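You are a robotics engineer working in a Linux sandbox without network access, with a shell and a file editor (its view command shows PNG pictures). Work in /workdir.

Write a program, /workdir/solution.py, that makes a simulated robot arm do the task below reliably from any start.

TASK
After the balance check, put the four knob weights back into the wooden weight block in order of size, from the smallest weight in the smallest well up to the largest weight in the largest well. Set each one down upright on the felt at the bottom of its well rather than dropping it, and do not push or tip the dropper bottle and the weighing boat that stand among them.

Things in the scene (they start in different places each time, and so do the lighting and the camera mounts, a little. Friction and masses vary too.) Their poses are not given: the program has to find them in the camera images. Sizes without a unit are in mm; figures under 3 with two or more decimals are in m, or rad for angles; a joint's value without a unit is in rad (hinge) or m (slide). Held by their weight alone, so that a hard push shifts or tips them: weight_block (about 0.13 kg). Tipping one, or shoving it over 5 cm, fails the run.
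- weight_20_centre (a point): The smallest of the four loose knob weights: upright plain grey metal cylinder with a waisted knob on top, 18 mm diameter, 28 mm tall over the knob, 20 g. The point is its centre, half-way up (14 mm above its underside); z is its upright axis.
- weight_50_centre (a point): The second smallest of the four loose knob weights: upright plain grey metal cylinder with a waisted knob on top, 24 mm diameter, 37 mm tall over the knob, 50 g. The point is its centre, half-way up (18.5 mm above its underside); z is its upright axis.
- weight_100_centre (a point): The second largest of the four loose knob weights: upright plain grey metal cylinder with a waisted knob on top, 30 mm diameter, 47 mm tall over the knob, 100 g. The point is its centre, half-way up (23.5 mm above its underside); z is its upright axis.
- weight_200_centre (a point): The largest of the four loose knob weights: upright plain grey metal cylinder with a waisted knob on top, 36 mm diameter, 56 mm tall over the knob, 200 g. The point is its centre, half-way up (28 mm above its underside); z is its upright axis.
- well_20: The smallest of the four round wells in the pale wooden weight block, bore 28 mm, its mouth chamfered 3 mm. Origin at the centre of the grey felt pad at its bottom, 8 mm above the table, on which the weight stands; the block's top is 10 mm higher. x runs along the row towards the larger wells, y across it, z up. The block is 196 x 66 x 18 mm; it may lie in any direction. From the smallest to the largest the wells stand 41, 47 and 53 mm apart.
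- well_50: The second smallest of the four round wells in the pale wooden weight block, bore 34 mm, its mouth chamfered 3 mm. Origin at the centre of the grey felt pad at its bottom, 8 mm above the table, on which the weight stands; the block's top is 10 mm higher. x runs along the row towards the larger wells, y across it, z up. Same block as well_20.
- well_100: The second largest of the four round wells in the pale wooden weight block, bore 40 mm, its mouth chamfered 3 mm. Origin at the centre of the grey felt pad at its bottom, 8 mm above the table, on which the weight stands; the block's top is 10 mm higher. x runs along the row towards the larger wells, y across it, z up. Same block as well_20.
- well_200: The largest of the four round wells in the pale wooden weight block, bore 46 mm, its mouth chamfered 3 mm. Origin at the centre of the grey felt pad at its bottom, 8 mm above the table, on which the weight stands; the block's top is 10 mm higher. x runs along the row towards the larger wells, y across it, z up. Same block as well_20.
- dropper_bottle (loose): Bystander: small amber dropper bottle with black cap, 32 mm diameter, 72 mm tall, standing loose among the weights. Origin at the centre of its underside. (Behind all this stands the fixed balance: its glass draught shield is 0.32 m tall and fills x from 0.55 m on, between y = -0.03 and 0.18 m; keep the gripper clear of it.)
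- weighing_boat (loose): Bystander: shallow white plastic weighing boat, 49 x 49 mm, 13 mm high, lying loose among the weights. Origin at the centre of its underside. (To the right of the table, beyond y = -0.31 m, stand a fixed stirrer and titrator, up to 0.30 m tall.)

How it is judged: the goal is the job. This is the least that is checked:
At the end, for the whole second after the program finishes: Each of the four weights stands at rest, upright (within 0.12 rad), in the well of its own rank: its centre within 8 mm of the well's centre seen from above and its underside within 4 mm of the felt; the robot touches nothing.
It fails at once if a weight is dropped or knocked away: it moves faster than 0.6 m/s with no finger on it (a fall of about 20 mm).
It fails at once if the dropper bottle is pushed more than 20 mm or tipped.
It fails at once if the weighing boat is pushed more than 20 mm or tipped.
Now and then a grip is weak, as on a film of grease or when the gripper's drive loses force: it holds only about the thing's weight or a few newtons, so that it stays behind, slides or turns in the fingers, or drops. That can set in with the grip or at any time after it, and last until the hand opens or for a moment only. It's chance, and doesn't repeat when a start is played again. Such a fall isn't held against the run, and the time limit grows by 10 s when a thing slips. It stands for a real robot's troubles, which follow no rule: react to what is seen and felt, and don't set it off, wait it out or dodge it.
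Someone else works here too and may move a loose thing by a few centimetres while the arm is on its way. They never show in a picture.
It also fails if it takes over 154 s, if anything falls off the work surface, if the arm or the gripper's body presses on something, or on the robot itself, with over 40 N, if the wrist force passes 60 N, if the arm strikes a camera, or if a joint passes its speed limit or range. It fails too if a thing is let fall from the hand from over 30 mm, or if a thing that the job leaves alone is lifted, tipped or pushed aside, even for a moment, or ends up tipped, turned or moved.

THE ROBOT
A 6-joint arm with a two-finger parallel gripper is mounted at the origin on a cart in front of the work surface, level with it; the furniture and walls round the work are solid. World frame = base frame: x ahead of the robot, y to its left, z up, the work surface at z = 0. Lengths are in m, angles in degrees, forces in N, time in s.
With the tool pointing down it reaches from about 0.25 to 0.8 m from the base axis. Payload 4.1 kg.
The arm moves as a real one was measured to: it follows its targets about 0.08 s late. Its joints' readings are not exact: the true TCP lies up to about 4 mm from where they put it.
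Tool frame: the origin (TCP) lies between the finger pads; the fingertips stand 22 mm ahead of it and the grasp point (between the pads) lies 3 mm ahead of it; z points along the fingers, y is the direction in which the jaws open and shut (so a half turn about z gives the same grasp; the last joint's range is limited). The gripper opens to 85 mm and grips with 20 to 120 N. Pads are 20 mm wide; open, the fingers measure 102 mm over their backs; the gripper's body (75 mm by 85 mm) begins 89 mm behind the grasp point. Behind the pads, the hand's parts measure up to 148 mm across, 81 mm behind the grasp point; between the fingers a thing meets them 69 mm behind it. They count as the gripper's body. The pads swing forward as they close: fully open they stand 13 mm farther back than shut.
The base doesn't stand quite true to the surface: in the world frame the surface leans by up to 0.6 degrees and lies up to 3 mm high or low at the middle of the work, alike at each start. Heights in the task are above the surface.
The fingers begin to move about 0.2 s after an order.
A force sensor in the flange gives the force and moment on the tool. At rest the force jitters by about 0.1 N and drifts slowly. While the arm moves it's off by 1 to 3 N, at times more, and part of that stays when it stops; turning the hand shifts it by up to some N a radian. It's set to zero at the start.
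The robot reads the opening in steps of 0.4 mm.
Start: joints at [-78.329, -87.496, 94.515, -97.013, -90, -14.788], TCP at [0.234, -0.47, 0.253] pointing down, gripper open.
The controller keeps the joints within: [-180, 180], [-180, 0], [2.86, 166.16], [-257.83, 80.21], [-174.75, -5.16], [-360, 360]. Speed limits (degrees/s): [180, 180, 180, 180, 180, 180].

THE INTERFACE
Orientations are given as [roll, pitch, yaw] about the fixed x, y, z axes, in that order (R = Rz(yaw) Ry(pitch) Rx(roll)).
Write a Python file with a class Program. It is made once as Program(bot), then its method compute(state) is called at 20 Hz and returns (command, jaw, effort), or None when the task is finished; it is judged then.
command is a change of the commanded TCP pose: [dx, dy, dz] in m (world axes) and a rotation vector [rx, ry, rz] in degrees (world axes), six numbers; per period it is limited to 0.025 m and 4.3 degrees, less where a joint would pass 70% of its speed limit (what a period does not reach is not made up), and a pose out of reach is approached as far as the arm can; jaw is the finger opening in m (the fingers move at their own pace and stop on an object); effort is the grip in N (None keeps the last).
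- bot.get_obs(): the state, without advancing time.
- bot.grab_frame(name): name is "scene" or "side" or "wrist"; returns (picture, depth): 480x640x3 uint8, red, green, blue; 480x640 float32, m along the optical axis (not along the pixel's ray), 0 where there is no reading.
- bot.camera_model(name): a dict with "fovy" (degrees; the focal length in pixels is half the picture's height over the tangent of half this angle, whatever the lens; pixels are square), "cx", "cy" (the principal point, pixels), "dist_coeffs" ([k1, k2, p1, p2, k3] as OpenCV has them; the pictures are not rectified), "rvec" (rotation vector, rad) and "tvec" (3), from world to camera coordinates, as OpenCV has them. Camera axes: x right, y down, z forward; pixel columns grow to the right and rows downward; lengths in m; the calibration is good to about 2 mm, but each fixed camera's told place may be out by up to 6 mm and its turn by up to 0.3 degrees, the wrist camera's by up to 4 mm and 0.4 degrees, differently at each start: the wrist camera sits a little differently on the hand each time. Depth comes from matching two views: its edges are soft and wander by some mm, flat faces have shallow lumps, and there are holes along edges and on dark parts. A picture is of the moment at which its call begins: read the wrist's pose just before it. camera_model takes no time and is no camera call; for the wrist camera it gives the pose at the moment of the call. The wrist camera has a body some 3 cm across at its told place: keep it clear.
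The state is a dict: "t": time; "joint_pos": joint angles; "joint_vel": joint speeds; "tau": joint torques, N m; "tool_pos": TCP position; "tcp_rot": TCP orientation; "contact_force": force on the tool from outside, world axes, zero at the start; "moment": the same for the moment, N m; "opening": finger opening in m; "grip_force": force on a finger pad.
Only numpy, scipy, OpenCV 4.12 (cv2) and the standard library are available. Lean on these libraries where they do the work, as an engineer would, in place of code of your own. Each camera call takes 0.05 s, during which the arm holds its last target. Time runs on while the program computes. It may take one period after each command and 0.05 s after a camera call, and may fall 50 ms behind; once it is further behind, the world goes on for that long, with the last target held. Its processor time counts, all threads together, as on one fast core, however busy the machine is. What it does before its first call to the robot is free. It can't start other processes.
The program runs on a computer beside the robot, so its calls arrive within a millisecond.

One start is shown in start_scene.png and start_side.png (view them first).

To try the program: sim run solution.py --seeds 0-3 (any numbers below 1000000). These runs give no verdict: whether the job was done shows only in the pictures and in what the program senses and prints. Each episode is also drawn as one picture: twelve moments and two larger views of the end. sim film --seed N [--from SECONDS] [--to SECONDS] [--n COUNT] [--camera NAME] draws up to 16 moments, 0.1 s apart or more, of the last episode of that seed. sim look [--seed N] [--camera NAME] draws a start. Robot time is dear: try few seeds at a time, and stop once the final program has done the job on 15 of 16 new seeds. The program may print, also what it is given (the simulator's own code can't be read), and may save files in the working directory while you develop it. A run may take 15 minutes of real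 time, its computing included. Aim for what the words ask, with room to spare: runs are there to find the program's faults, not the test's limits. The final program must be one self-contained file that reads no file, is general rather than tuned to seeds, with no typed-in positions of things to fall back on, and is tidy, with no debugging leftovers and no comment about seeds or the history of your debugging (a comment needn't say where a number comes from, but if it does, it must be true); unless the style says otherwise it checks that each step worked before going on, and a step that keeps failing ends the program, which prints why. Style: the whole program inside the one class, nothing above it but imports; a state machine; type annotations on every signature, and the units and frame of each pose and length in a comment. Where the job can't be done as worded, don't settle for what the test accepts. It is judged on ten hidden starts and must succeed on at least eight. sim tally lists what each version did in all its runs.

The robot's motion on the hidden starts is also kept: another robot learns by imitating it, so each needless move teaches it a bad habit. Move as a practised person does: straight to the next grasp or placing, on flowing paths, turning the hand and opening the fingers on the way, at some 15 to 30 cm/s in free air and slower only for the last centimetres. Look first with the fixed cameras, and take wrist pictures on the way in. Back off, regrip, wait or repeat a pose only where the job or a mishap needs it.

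View /workdir/start_scene.png

View /workdir/start_side.png

```bash
cd /workdir; ls -la; sim --help; sim run --help; sim look --help; sim film --help; nproc; python3 -V
```

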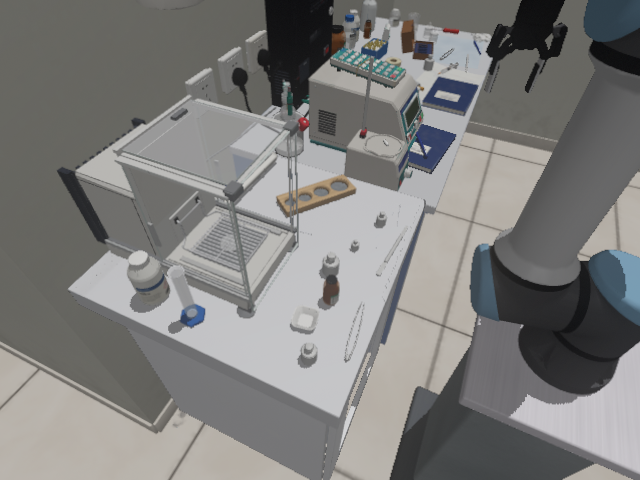

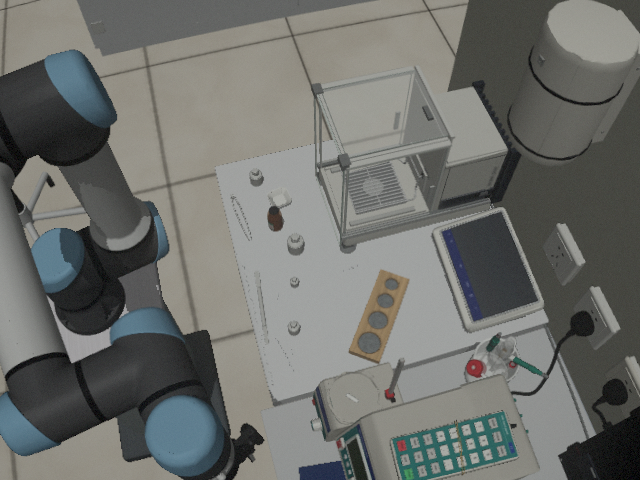

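```text
total 796
drwxr-xr-x  3 agent agent   4096 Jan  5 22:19 .
drwxr-xr-x 23 root  root    4096 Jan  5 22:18 ..
drwxr-xr-x  2 agent agent   4096 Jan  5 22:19 pics
-rw-r--r--  1 agent agent 320195 Jan  1  1970 start_scene.png
-rw-r--r--  1 agent agent 478606 Jan  1  1970 start_side.png
usage: sim [-h] {run,look,film,tally} ...

positional arguments:
  {run,look,film,tally}

options:
  -h, --help            show this help message and exit
usage: sim run [-h] [--seeds SEEDS] [--film] program

positional arguments:
  program

options:
  -h, --help     show this help message and exit
  --seeds SEEDS
  --film
usage: sim look [-h] [--seed SEED] [--camera CAMERA]

options:
  -h, --help       show this help message and exit
  --seed SEED
  --camera CAMERA
usage: sim film [-h] [--seed SEED] [--from START] [--to STOP] [--n N]
                [--camera CAMERA]

options:
  -h, --help       show this help message and exit
  --seed SEED
  --from START
  --to STOP
  --n N
  --camera CAMERA
4
Python 3.13.15
```

```bash
cd /workdir; mkdir -p data; cat > probe.py <<'E'
import numpy as np, pickle, time, os
class Program:
    def __init__(self, bot):
        self.bot=bot
    def compute(self, s):
        d={'state':s}
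        for n in ('scene','side','wrist'):
            d[n]=(self.bot.camera_model(n),)+tuple(self.bot.grab_frame(n))
        d['side2']=(self.bot.camera_model('side'),)+tuple(self.bot.grab_frame('side'))
        f='/workdir/data/start_%d.pkl'%time.time_ns()
        pickle.dump(d,open(f,'wb'))
        print(f); print(s); print([d[n][0] for n in ('scene','side','wrist')])
        return None
E
time sim run probe.py --seeds 0-1; ls data pics; python3 -c "import cv2,scipy,matplotlib;print('ok')"
```

```text
seed 0: ran (1.5 s)
  peaks (forces smoothed over 0.04 s; joint_speed as a share of its limit): {'wrist_N': 0.02, 'joint_speed': 0.0}
  printed:
    /workdir/data/start_1799187565776750331.pkl
    {'t': 0.0, 'joint_pos': array([-78.32906017, -87.49615571,  94.51534707, -97.01321387,
           -90.00021046, -14.78849906]), 'joint_vel': array([ 0.09570007, -0.06501187, -0.25506928, -0.05830808, -0.21436069,
           -0.00782308]), 'tau': array([-2.47531415e-01, -2.46132099e+01, -2.29656940e+01, -2.56014656e+00,
           -2.44411724e-02,  1.53092806e-02]), 'tool_pos': array([ 0.23391108, -0.46999784,  0.25315472]), 'tcp_rot': array([-1.79998678e+02,  5.83319877e-03, -6.35405610e+01]), 'contact_force': array([0., 0., 0.]), 'moment': array([-2.87995252e-05, -4.05218520e-04,  2.45120897e-04]), 'grip_force': 0.0, 'opening': 0.085568}
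    [{'fovy': 62.34614898149354, 'cx': 313.2474998285213, 'cy': 237.95334638598302, 'dist_coeffs': array([0.02460961, 0.        , 0.        , 0.        , 0.        ]), 'rvec': array([ 0.51198359, -2.73980575,  1.06142288]), 'tvec': array([0.45625457, 0.18899619, 0.71989168])}, {'fovy': 42.584840289841594, 'cx': 325.4242998781355, 'cy': 236.1947946671544, 'dist_coeffs': array([-0.15582463,  0.        ,  0.        ,  0.        ,  0.        ]), 'rvec': array([ 2.59211323, -0.43197602,  0.09743429]), 'tvec': array([-0.49989819,  0.14361615,  1.29243122])}, {'fovy': 56.22689656377562, 'cx': 318.14004212649905, 'cy': 240.28504592688455, 'dist_coeffs': array([-0.10471609,  0.        ,  0.        ,  0.        ,  0.        ]), 'rvec': array([-0.70138985,  2.98720358,  0.35163305]), 'tvec': array([-0.00663309,  0.48020448,  0.54587552])}]
seed 1: ran (1.5 s)
  peaks (forces smoothed over 0.04 s; joint_speed as a share of its limit): {'wrist_N': 0.02, 'joint_speed': 0.0}
  printed:
    /workdir/data/start_1799187565777614146.pkl
    {'t': 0.0, 'joint_pos': array([-78.32906017, -87.49615571,  94.51534707, -97.01321387,
           -90.00021046, -14.78781151]), 'joint_vel': array([-0.05831602,  0.04355873, -0.2222203 ,  0.02511656,  0.214218  ,
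            0.18650985]), 'tau': array([-2.39221846e-01, -2.46634578e+01, -2.29467287e+01, -2.55445592e+00,
            1.79025442e-02,  3.56654532e-02]), 'tool_pos': array([ 0.23391108, -0.46999784,  0.25315472]), 'tcp_rot': array([-1.79998678e+02,  5.83321464e-03, -6.35412486e+01]), 'contact_force': array([0., 0., 0.]), 'moment': array([0.00469671, 0.00313096, 0.00176977]), 'grip_force': 0.0, 'opening': 0.085568}
    [{'fovy': 62.34614898149354, 'cx': 313.2474998285213, 'cy': 237.95334638598302, 'dist_coeffs': array([0.02460961, 0.        , 0.        , 0.        , 0.        ]), 'rvec': array([ 0.60844257, -2.71380233,  1.04551604]), 'tvec': array([0.49291263, 0.20544895, 0.71299804])}, {'fovy': 42.584840289841594, 'cx': 325.4242998781355, 'cy': 236.1947946671544, 'dist_coeffs': array([-0.15582463,  0.        ,  0.        ,  0.        ,  0.        ]), 'rvec': array([ 2.62513235, -0.39279779,  0.09322468]), 'tvec': array([-0.50906955,  0.11305258,  1.31540256])}, {'fovy': 56.22689656377562, 'cx': 318.14004212649905, 'cy': 240.28504592688455, 'dist_coeffs': array([-0.10471609,  0.        ,  0.        ,  0.        ,  0.        ]), 'rvec': array([-0.70138985,  2.98720358,  0.35163305]), 'tvec': array([-0.00663239,  0.48020393,  0.54587795])}]
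2 run
data:
start_1799187565776750331.pkl
start_1799187565777614146.pkl

pics:

real	0m11.158s
user	0m0.043s
sys	0m0.013s
Traceback (most recent call last):
  File "<string>", line 1, in <module>
    import cv2,scipy,matplotlib;print('ok')
    ^^^^^^^^^^^^^^^^^^^^^^^^^^^
ModuleNotFoundError: No module named 'matplotlib'
```

```bash
cd /workdir; sim run probe.py --seeds 2-23 | grep -c ran; cat > common.py <<'E'
import numpy as np, cv2, pickle, glob
from scipy.spatial.transform import Rotation as Rot
files=sorted(glob.glob('/workdir/data/start_*.pkl'))
def load(i): return pickle.load(open(files[i],'rb'))
def K(m):
    f=240/np.tan(np.radians(m['fovy'])/2); return np.array([[f,0,m['cx']],[0,f,m['cy']],[0,0,1]])
def pose(m):
    R=cv2.Rodrigues(m['rvec'])[0]; return R.T,-R.T@m['tvec']
def cloud(m,d):
    u,v=np.meshgrid(np.arange(640.),np.arange(480.))
    n=cv2.undistortPoints(np.stack([u,v],-1).reshape(-1,1,2),K(m),m['dist_coeffs']).reshape(480,640,2)
    R,c=pose(m); return (np.dstack([n,np.ones((480,640))])*d[...,None])@R.T+c
def ortho(m,img,z=0,res=.001,x0=.25,x1=.8,y0=-.4,y1=.35):
    X,Y=np.meshgrid(np.arange(x1,x0,-res),np.arange(y1,y0,-res),indexing='ij')
    p=cv2.projectPoints(np.stack([X,Y,X*0+z],-1).reshape(-1,3),m['rvec'],m['tvec'],K(m),m['dist_coeffs'])[0].reshape(*X.shape,2).astype('f')
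    return cv2.remap(img,p[...,0],p[...,1],cv2.INTER_LINEAR)
E
cat > a.py <<'E'
from common import *
print(len(files))
d=load(0)
for n in ('scene','side','wrist'): print(pose(d[n][0]))
s=d['state'];Rt=Rot.from_euler('xyz',s['tcp_rot'],degrees=True).as_matrix();R,c=pose(d['wrist'][0]);print(Rt.T@R,Rt.T@(c-s['tool_pos']))
rows=[]
for n in ('scene','side'):
    m,im,de=d[n];P=cloud(m,de)
    h=cv2.applyColorMap(np.clip((P[...,2]+.01)/.07*255,0,255).astype('u1'),cv2.COLORMAP_TURBO);h[de==0]=0
    rows.append(np.hstack([ortho(m,im[...,::-1].copy()),ortho(m,h)]))
cv2.imwrite('o.png',np.vstack(rows))
cv2.imwrite('w.png',d['wrist'][1][...,::-1])
t=[ortho(load(i)['side'][0],load(i)['side'][1][...,::-1].copy(),res=.002) for i in range(24)]
cv2.imwrite('all.png',np.vstack([np.hstack(t[i:i+4]) for i in range(0,24,4)]))
E
python3 a.py
```

View /workdir/o.png

View /workdir/all.png

View /workdir/w.png

```text
22
24
(array([[-0.92880669, -0.25701566,  0.26694771],
       [-0.36977862,  0.68972845, -0.62252585],
       [-0.02412254, -0.67691773, -0.7356633 ]]), array([0.28017385, 0.48650832, 0.66853879]))
(array([[ 0.94692024, -0.28494027,  0.14883246],
       [-0.3212406 , -0.82129269,  0.47146876],
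       [-0.01210542, -0.49425434, -0.86923306]]), array([ 0.32193002, -0.65197763,  1.18835537]))
(array([[-8.95520045e-01, -4.32942740e-01, -1.02977826e-01],
       [-4.45021024e-01,  8.71021792e-01,  2.08032032e-01],
       [-3.70027365e-04,  2.32124153e-01, -9.72686096e-01]]), array([ 0.25817405, -0.53478003,  0.41949601]))
[[-6.06518976e-04 -9.72709663e-01 -2.32024878e-01]
 [ 9.99999756e-01 -5.09451713e-04 -4.78268644e-04]
 [ 3.47011060e-04 -2.32025112e-01  9.72709734e-01]] [ 0.06879003  0.00713936 -0.16634847]
```

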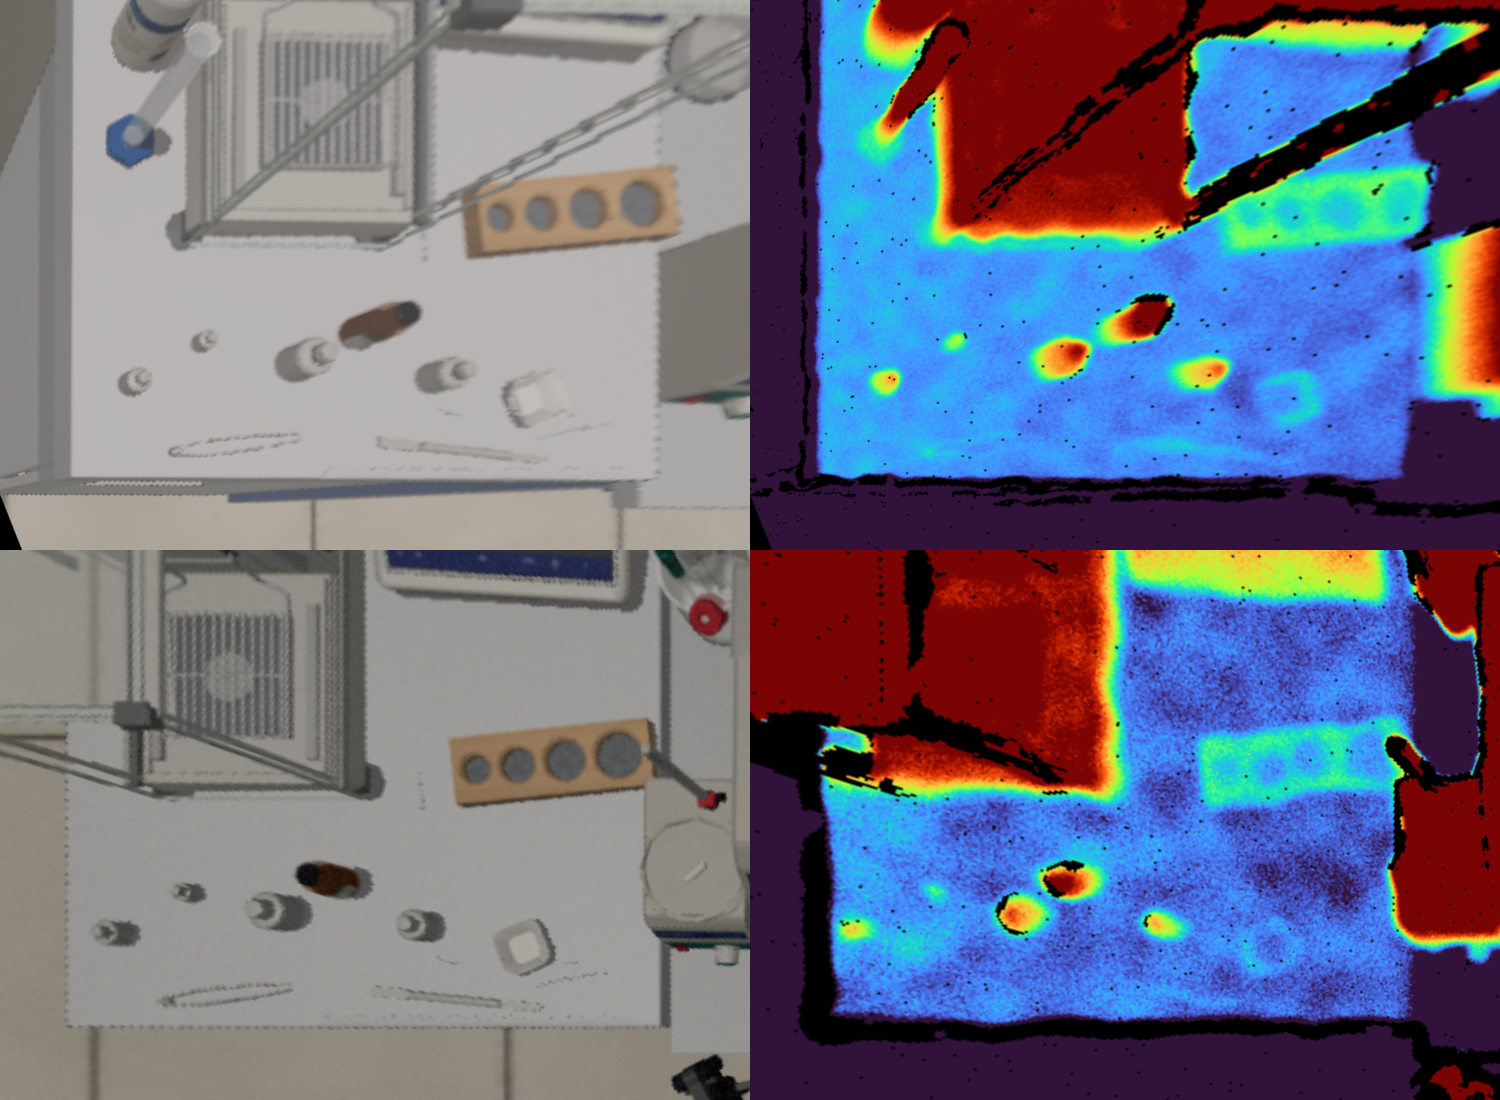

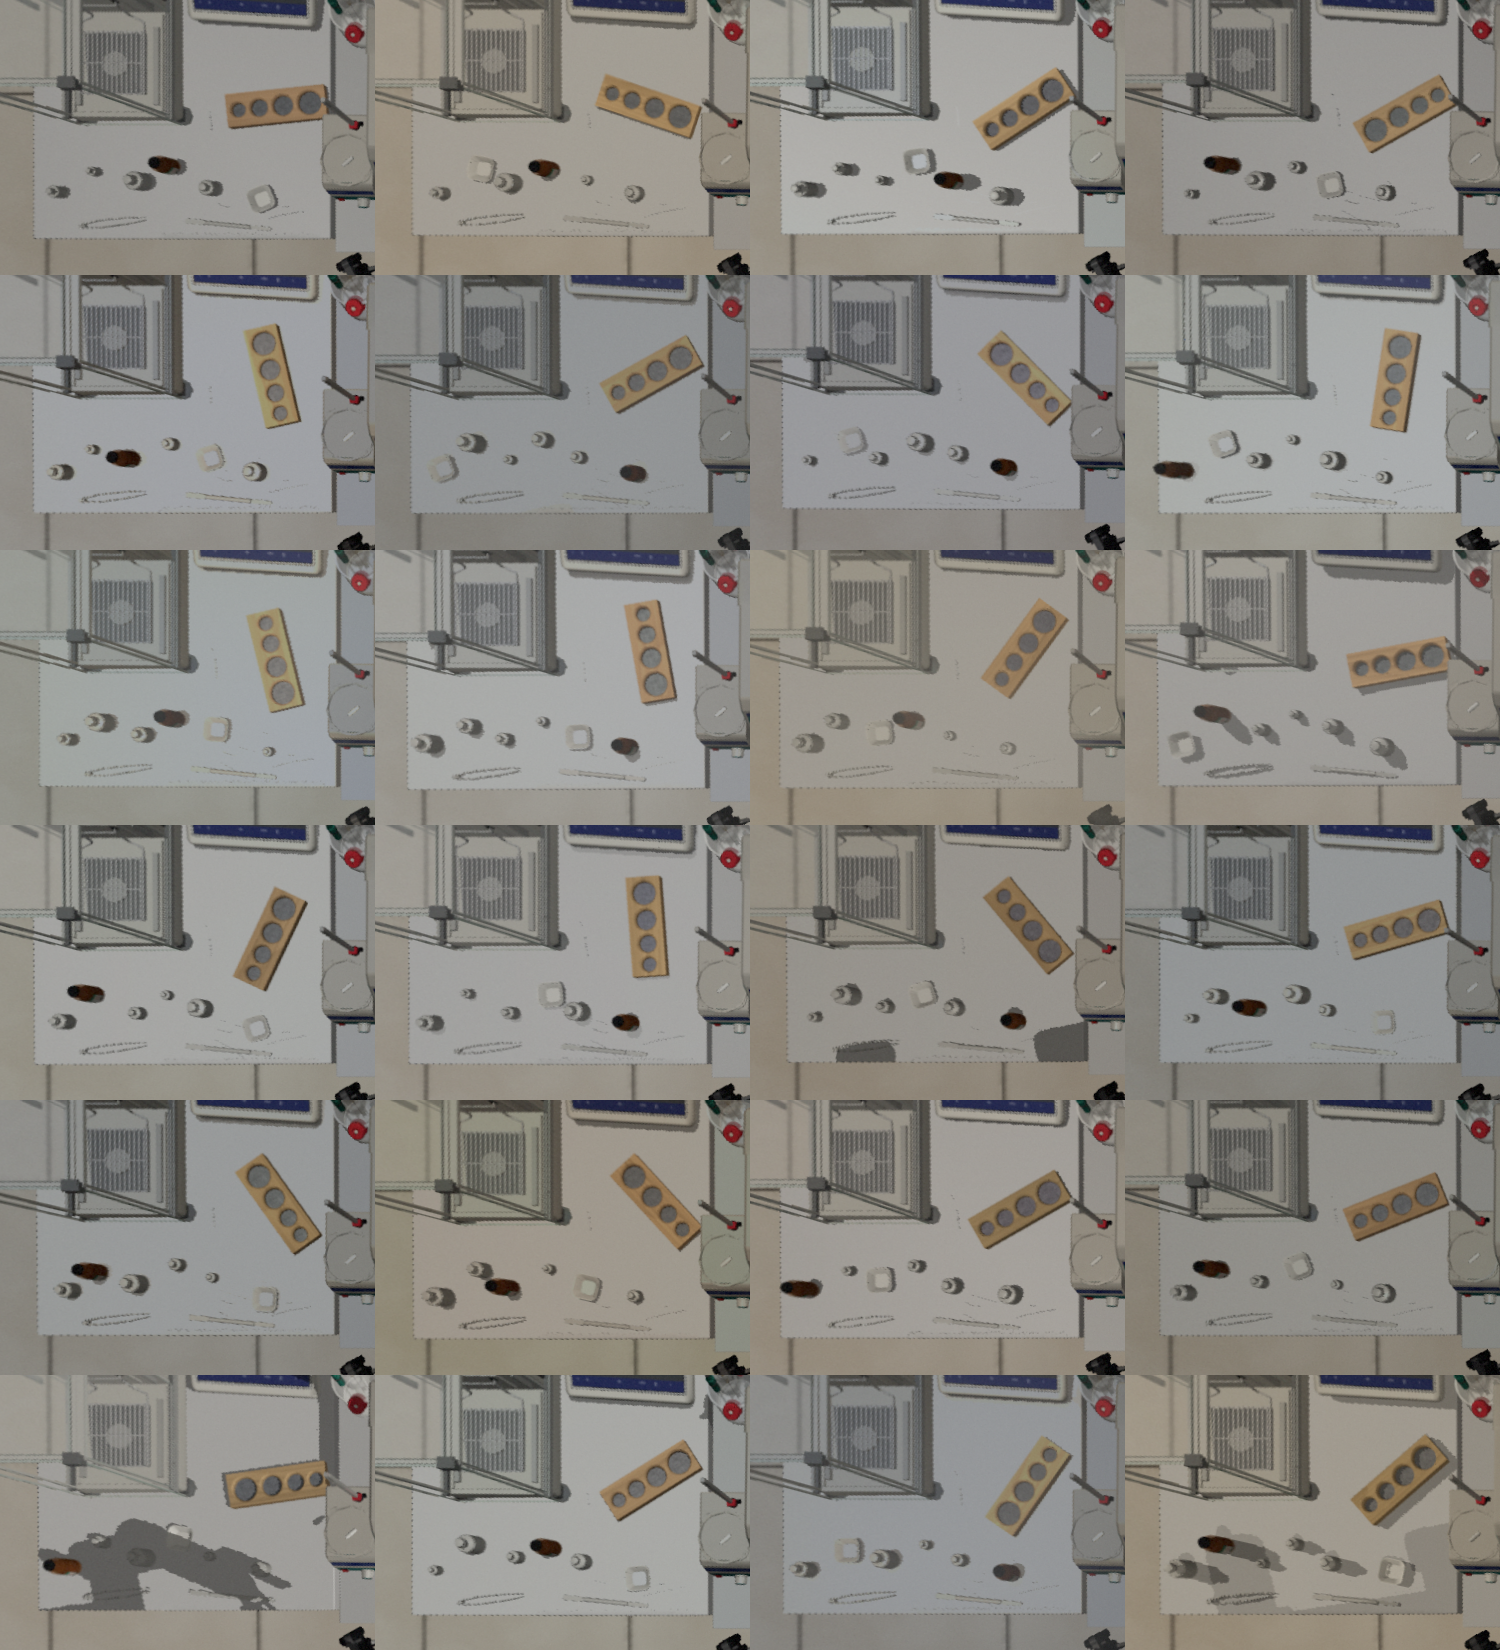

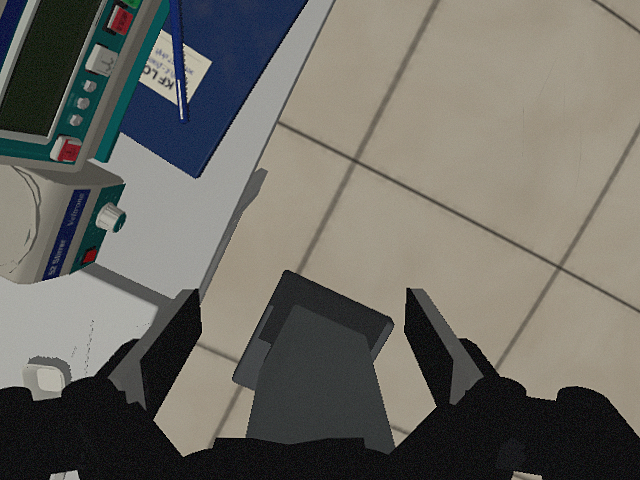

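```bash
cd /workdir; cat > a.py <<'E'
from common import *
def hmap(P,ok,res=.002,x0=.25,x1=.85,y0=-.6,y1=.35):
    H=np.full((int((x1-x0)/res),int((y1-y0)/res)),-1.)
    p=P[ok];i=((x1-p[:,0])/res).astype(int);j=((y1-p[:,1])/res).astype(int)
    k=(i>=0)&(j>=0)&(i<H.shape[0])&(j<H.shape[1]);np.maximum.at(H,(i[k],j[k]),p[k,2]);return H
t=[];Hs=[]
for i in range(24):
    d=load(i)
    for n in ('side','scene'):
        m,im,de=d[n];P=cloud(m,de);Hs.append(hmap(P,(de>0)&(P[...,2]<.5),res=.004))
        k=(de>0)&(P[...,0]>.35)&(P[...,0]<.72)&(abs(P[...,1])<.27)&(abs(P[...,2])<.015)
        p=P[k]
        for it in range(3):
            A=np.c_[p[:,0]-.5,p[:,1],np.ones(len(p))];c=np.linalg.lstsq(A,p[:,2],rcond=None)[0];r=p[:,2]-A@c;p=p[abs(r)<2.2*r.std()]
        print(i,n,(c*1000).round(1),round(r.std()*1000,1),end=' ')
    h=P[...,2]-(c[0]*(P[...,0]-.5)+c[1]*P[...,1]+c[2])
    v=cv2.applyColorMap(np.clip((h+.005)/.07*255,0,255).astype('u1'),cv2.COLORMAP_TURBO);v[de==0]=0
    t.append(ortho(m,v,res=.0012,x0=.33,x1=.57,y0=-.3,y1=.3))
    print()
cv2.imwrite('all.png',np.vstack([np.hstack(t[i:i+3]) for i in range(0,24,3)]))
H=np.percentile(Hs,88,axis=0)
v=cv2.resize(cv2.applyColorMap(np.clip(H/.35*255,0,255).astype('u1'),cv2.COLORMAP_TURBO),None,fx=6,fy=6,interpolation=0)
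for x in np.arange(.3,.85,.05): 
    r=int((.85-x)*1500);cv2.line(v,(0,r),(2000,r),(128,128,128));cv2.putText(v,'%.2f'%x,(0,r),0,.5,(255,255,255))
for y in np.arange(-.55,.35,.05): 
    r=int((.35-y)*1500);cv2.line(v,(r,0),(r,2000),(128,128,128));cv2.putText(v,'%.2f'%y,(r,15),0,.5,(255,255,255))
cv2.imwrite('o.png',v)
np.set_printoptions(linewidth=250);print((H[55:125:3,160:205:2]*1000).astype(int))
W=[load(i)['wrist'] for i in range(8)]
cv2.imwrite('w.png',np.vstack([np.hstack([cv2.convertScaleAbs(w[1][260:420,:,::-1].copy(),alpha=1.5),cv2.applyColorMap(np.clip((w[2]-.1)/.12*255,0,255).astype('u1'),cv2.COLORMAP_TURBO)[260:420]]) for w in W]))
E
python3 a.py
```

View /workdir/o.png

View /workdir/all.png

View /workdir/w.png

```text
0 side [ 1.1 10.4  0.5] 3.7 0 scene [ 3.7 10.   3.3] 1.7 
1 side [ 6.   6.1 -0.6] 4.0 1 scene [ 8.2  8.1 -1.5] 2.0 
2 side [7.  9.  2.1] 3.8 2 scene [ 9.   9.5 -5.9] 2.3 
3 side [ 6.7  1.9 -8.5] 3.8 3 scene [7.7 0.8 2.2] 1.9 
4 side [ 8.7 10.7  3.9] 3.7 4 scene [3.  1.4 2.6] 2.0 
5 side [ 3.   8.3 -3.7] 3.8 5 scene [3.4 3.3 2.6] 2.0 
6 side [5.4 7.  9.7] 3.0 6 scene [5.6 5.9 5.2] 1.8 
7 side [10.3  7.1  4.1] 3.5 7 scene [ 6.1  6.5 -2.2] 2.1 
8 side [ 6.6  1.7 -1.2] 4.0 8 scene [10.9  1.6  7.9] 1.7 
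9 side [ 8.8 13.8 -2.4] 4.1 9 scene [9.  8.1 0.8] 2.1 
10 side [ 7.9 11.   3. ] 3.5 10 scene [7.5 6.4 4.5] 1.9 
11 side [2.7 7.3 6. ] 3.4 11 scene [1.5 3.8 3.9] 2.0 
12 side [7.3 5.4 1.2] 3.9 12 scene [8.9 2.  3.6] 1.9 
13 side [-2.9  7.5  5.1] 3.4 13 scene [8.  1.7 1.1] 1.9 
14 side [12.3  6.1 -2.8] 4.0 14 scene [8.  7.6 4.9] 1.8 
15 side [2.  4.2 3.8] 3.6 15 scene [ 6.6  7.  -1.7] 2.0 
16 side [5.4 5.  1.2] 3.9 16 scene [ 8.4  6.  -8.8] 2.2 
17 side [ 5.3  6.1 -0.9] 3.7 17 scene [ 7.5  2.5 -0.7] 2.1 
18 side [-2.1  5.7  8.6] 3.2 18 scene [10.4  4.4 -6. ] 2.3 
19 side [4.6 5.9 2.7] 3.7 19 scene [5.6 2.8 0.8] 1.9 
20 side [4.1 2.4 1.5] 3.9 20 scene [10.3  2.5  2.5] 1.8 
21 side [ 0.8  5.3 -2.3] 3.8 21 scene [9.7 6.8 2.8] 1.9 
22 side [6.  6.9 0. ] 3.7 22 scene [4.4 2.  1.7] 2.1 
23 side [ 7.8  5.  -1.1] 3.9 23 scene [8.1 5.6 2.2] 1.9 
[[ 11   7   5  -4  -9 -13 -15 -14 -14 -15  -8  -3 -14 -18 -18  -1 172 183 186 186 186 186 187]
 [ 15  10   5  -4 -11 -14 -14 -14 -15 -14 -10   5  -3 -17 -15  48 180 183 186 187 187 185 187]
 [ 18  17  19  12   0 -10 -13 -13 -16 -15  -9  -3  14 -16 -14  77 177 182 184 185 187 186 185]
 [ 18  24   6   9   0  -7 -14 -12 -16 -14  -8   6 -16   3  31  76 178 182 185 185 185 185 187]
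 [ 14  22  32  -8 -13  -6   5   0   0   2   1   8  -1  17  43 109 172 180 185 185 185 186 188]
 [ 16  21  32  12   6  -5  21  20  28  46  59  50  56  62  65  81 175 180 186 189 207 216 208]
 [ 14  22  37  62  78  83  87  93  81  81  86  88  87  89 114 173 189 191 203 191 191 187 199]
 [ 16  20  37  80  87  89  92 103 108 113 231 142 182 248 263 257 238 205 187 188 190 196 201]
 [ 12  22  40  80  88  89  89  89  90  94 116 148 181 198 180 171 180 181 183 183 183 182 187]
 [ 12  24  47  83  88  89  90  90  90  90  90  91  91  94 104 132 178 181 182 183 182 182 194]
 [ 12  12  35  83  89  91  92  90  90  90  90  92  90  95 108 142 177 179 182 182 181 183 192]
 [ 16  17  47  81  89  90  92  89  91  90  91  90  90  96 112 142 176 178 181 180 181 181 185]
 [ 11  16  47  85  90  90  92  91  91  91  91  92  92  95 108 142 174 178 180 178 179 179 180]
 [ 18  29  56  87  88  91  91  92  92  96  98  96  92  93 101 132 166 170 172 173 173 171 173]
 [ 15  25  52  85  89  91  91  91  93  95  93  91  91  91  94 123 150 155 159 160 160 160 160]
 [ 12  24  51  82  88  91  91  91  91  90  90  91  90  90  90 101 123 133 139 142 144 143 142]
 [ 11  25  49  82  87  90  91  91  90  89  89  89  89  89  87  87  99 107 113 116 116 115 116]
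 [  9  20  44  74  81  85  85  86  87  87  86  86  85  82  81  77  73  84  88  86  86  90  88]
 [  4   6  19  43  58  63  61  65  65  63  63  63  63  63  59  49  29   3  -4  -4   1   1   2]
 [  4   3   1  -2  -4   6   9   0   2  19  21  24  22  14   3  -2 -16 -14 -13 -11  -4  -1  -1]
 [  3   4   2  -7 -11 -14 -16 -16 -13  -1  10  13  10   1 -12 -11 -14 -14 -14  -9  -3  -1   0]
 [  4   3   1  -6 -10 -13 -16 -16 -16 -16 -15 -14 -14 -17 -16 -17 -16 -17 -17  -8  -3   0   0]
 [  4   2   1  -7  -9 -15 -15 -17 -17 -17 -16 -15 -16 -17 -16 -16 -17 -17 -15  -9  -1  -1   0]
 [  2   3   1  -7 -11 -16 -17 -16 -17 -17 -16 -16 -16 -16 -15 -15 -13 -15 -15  -8  -3   0   0]]
```

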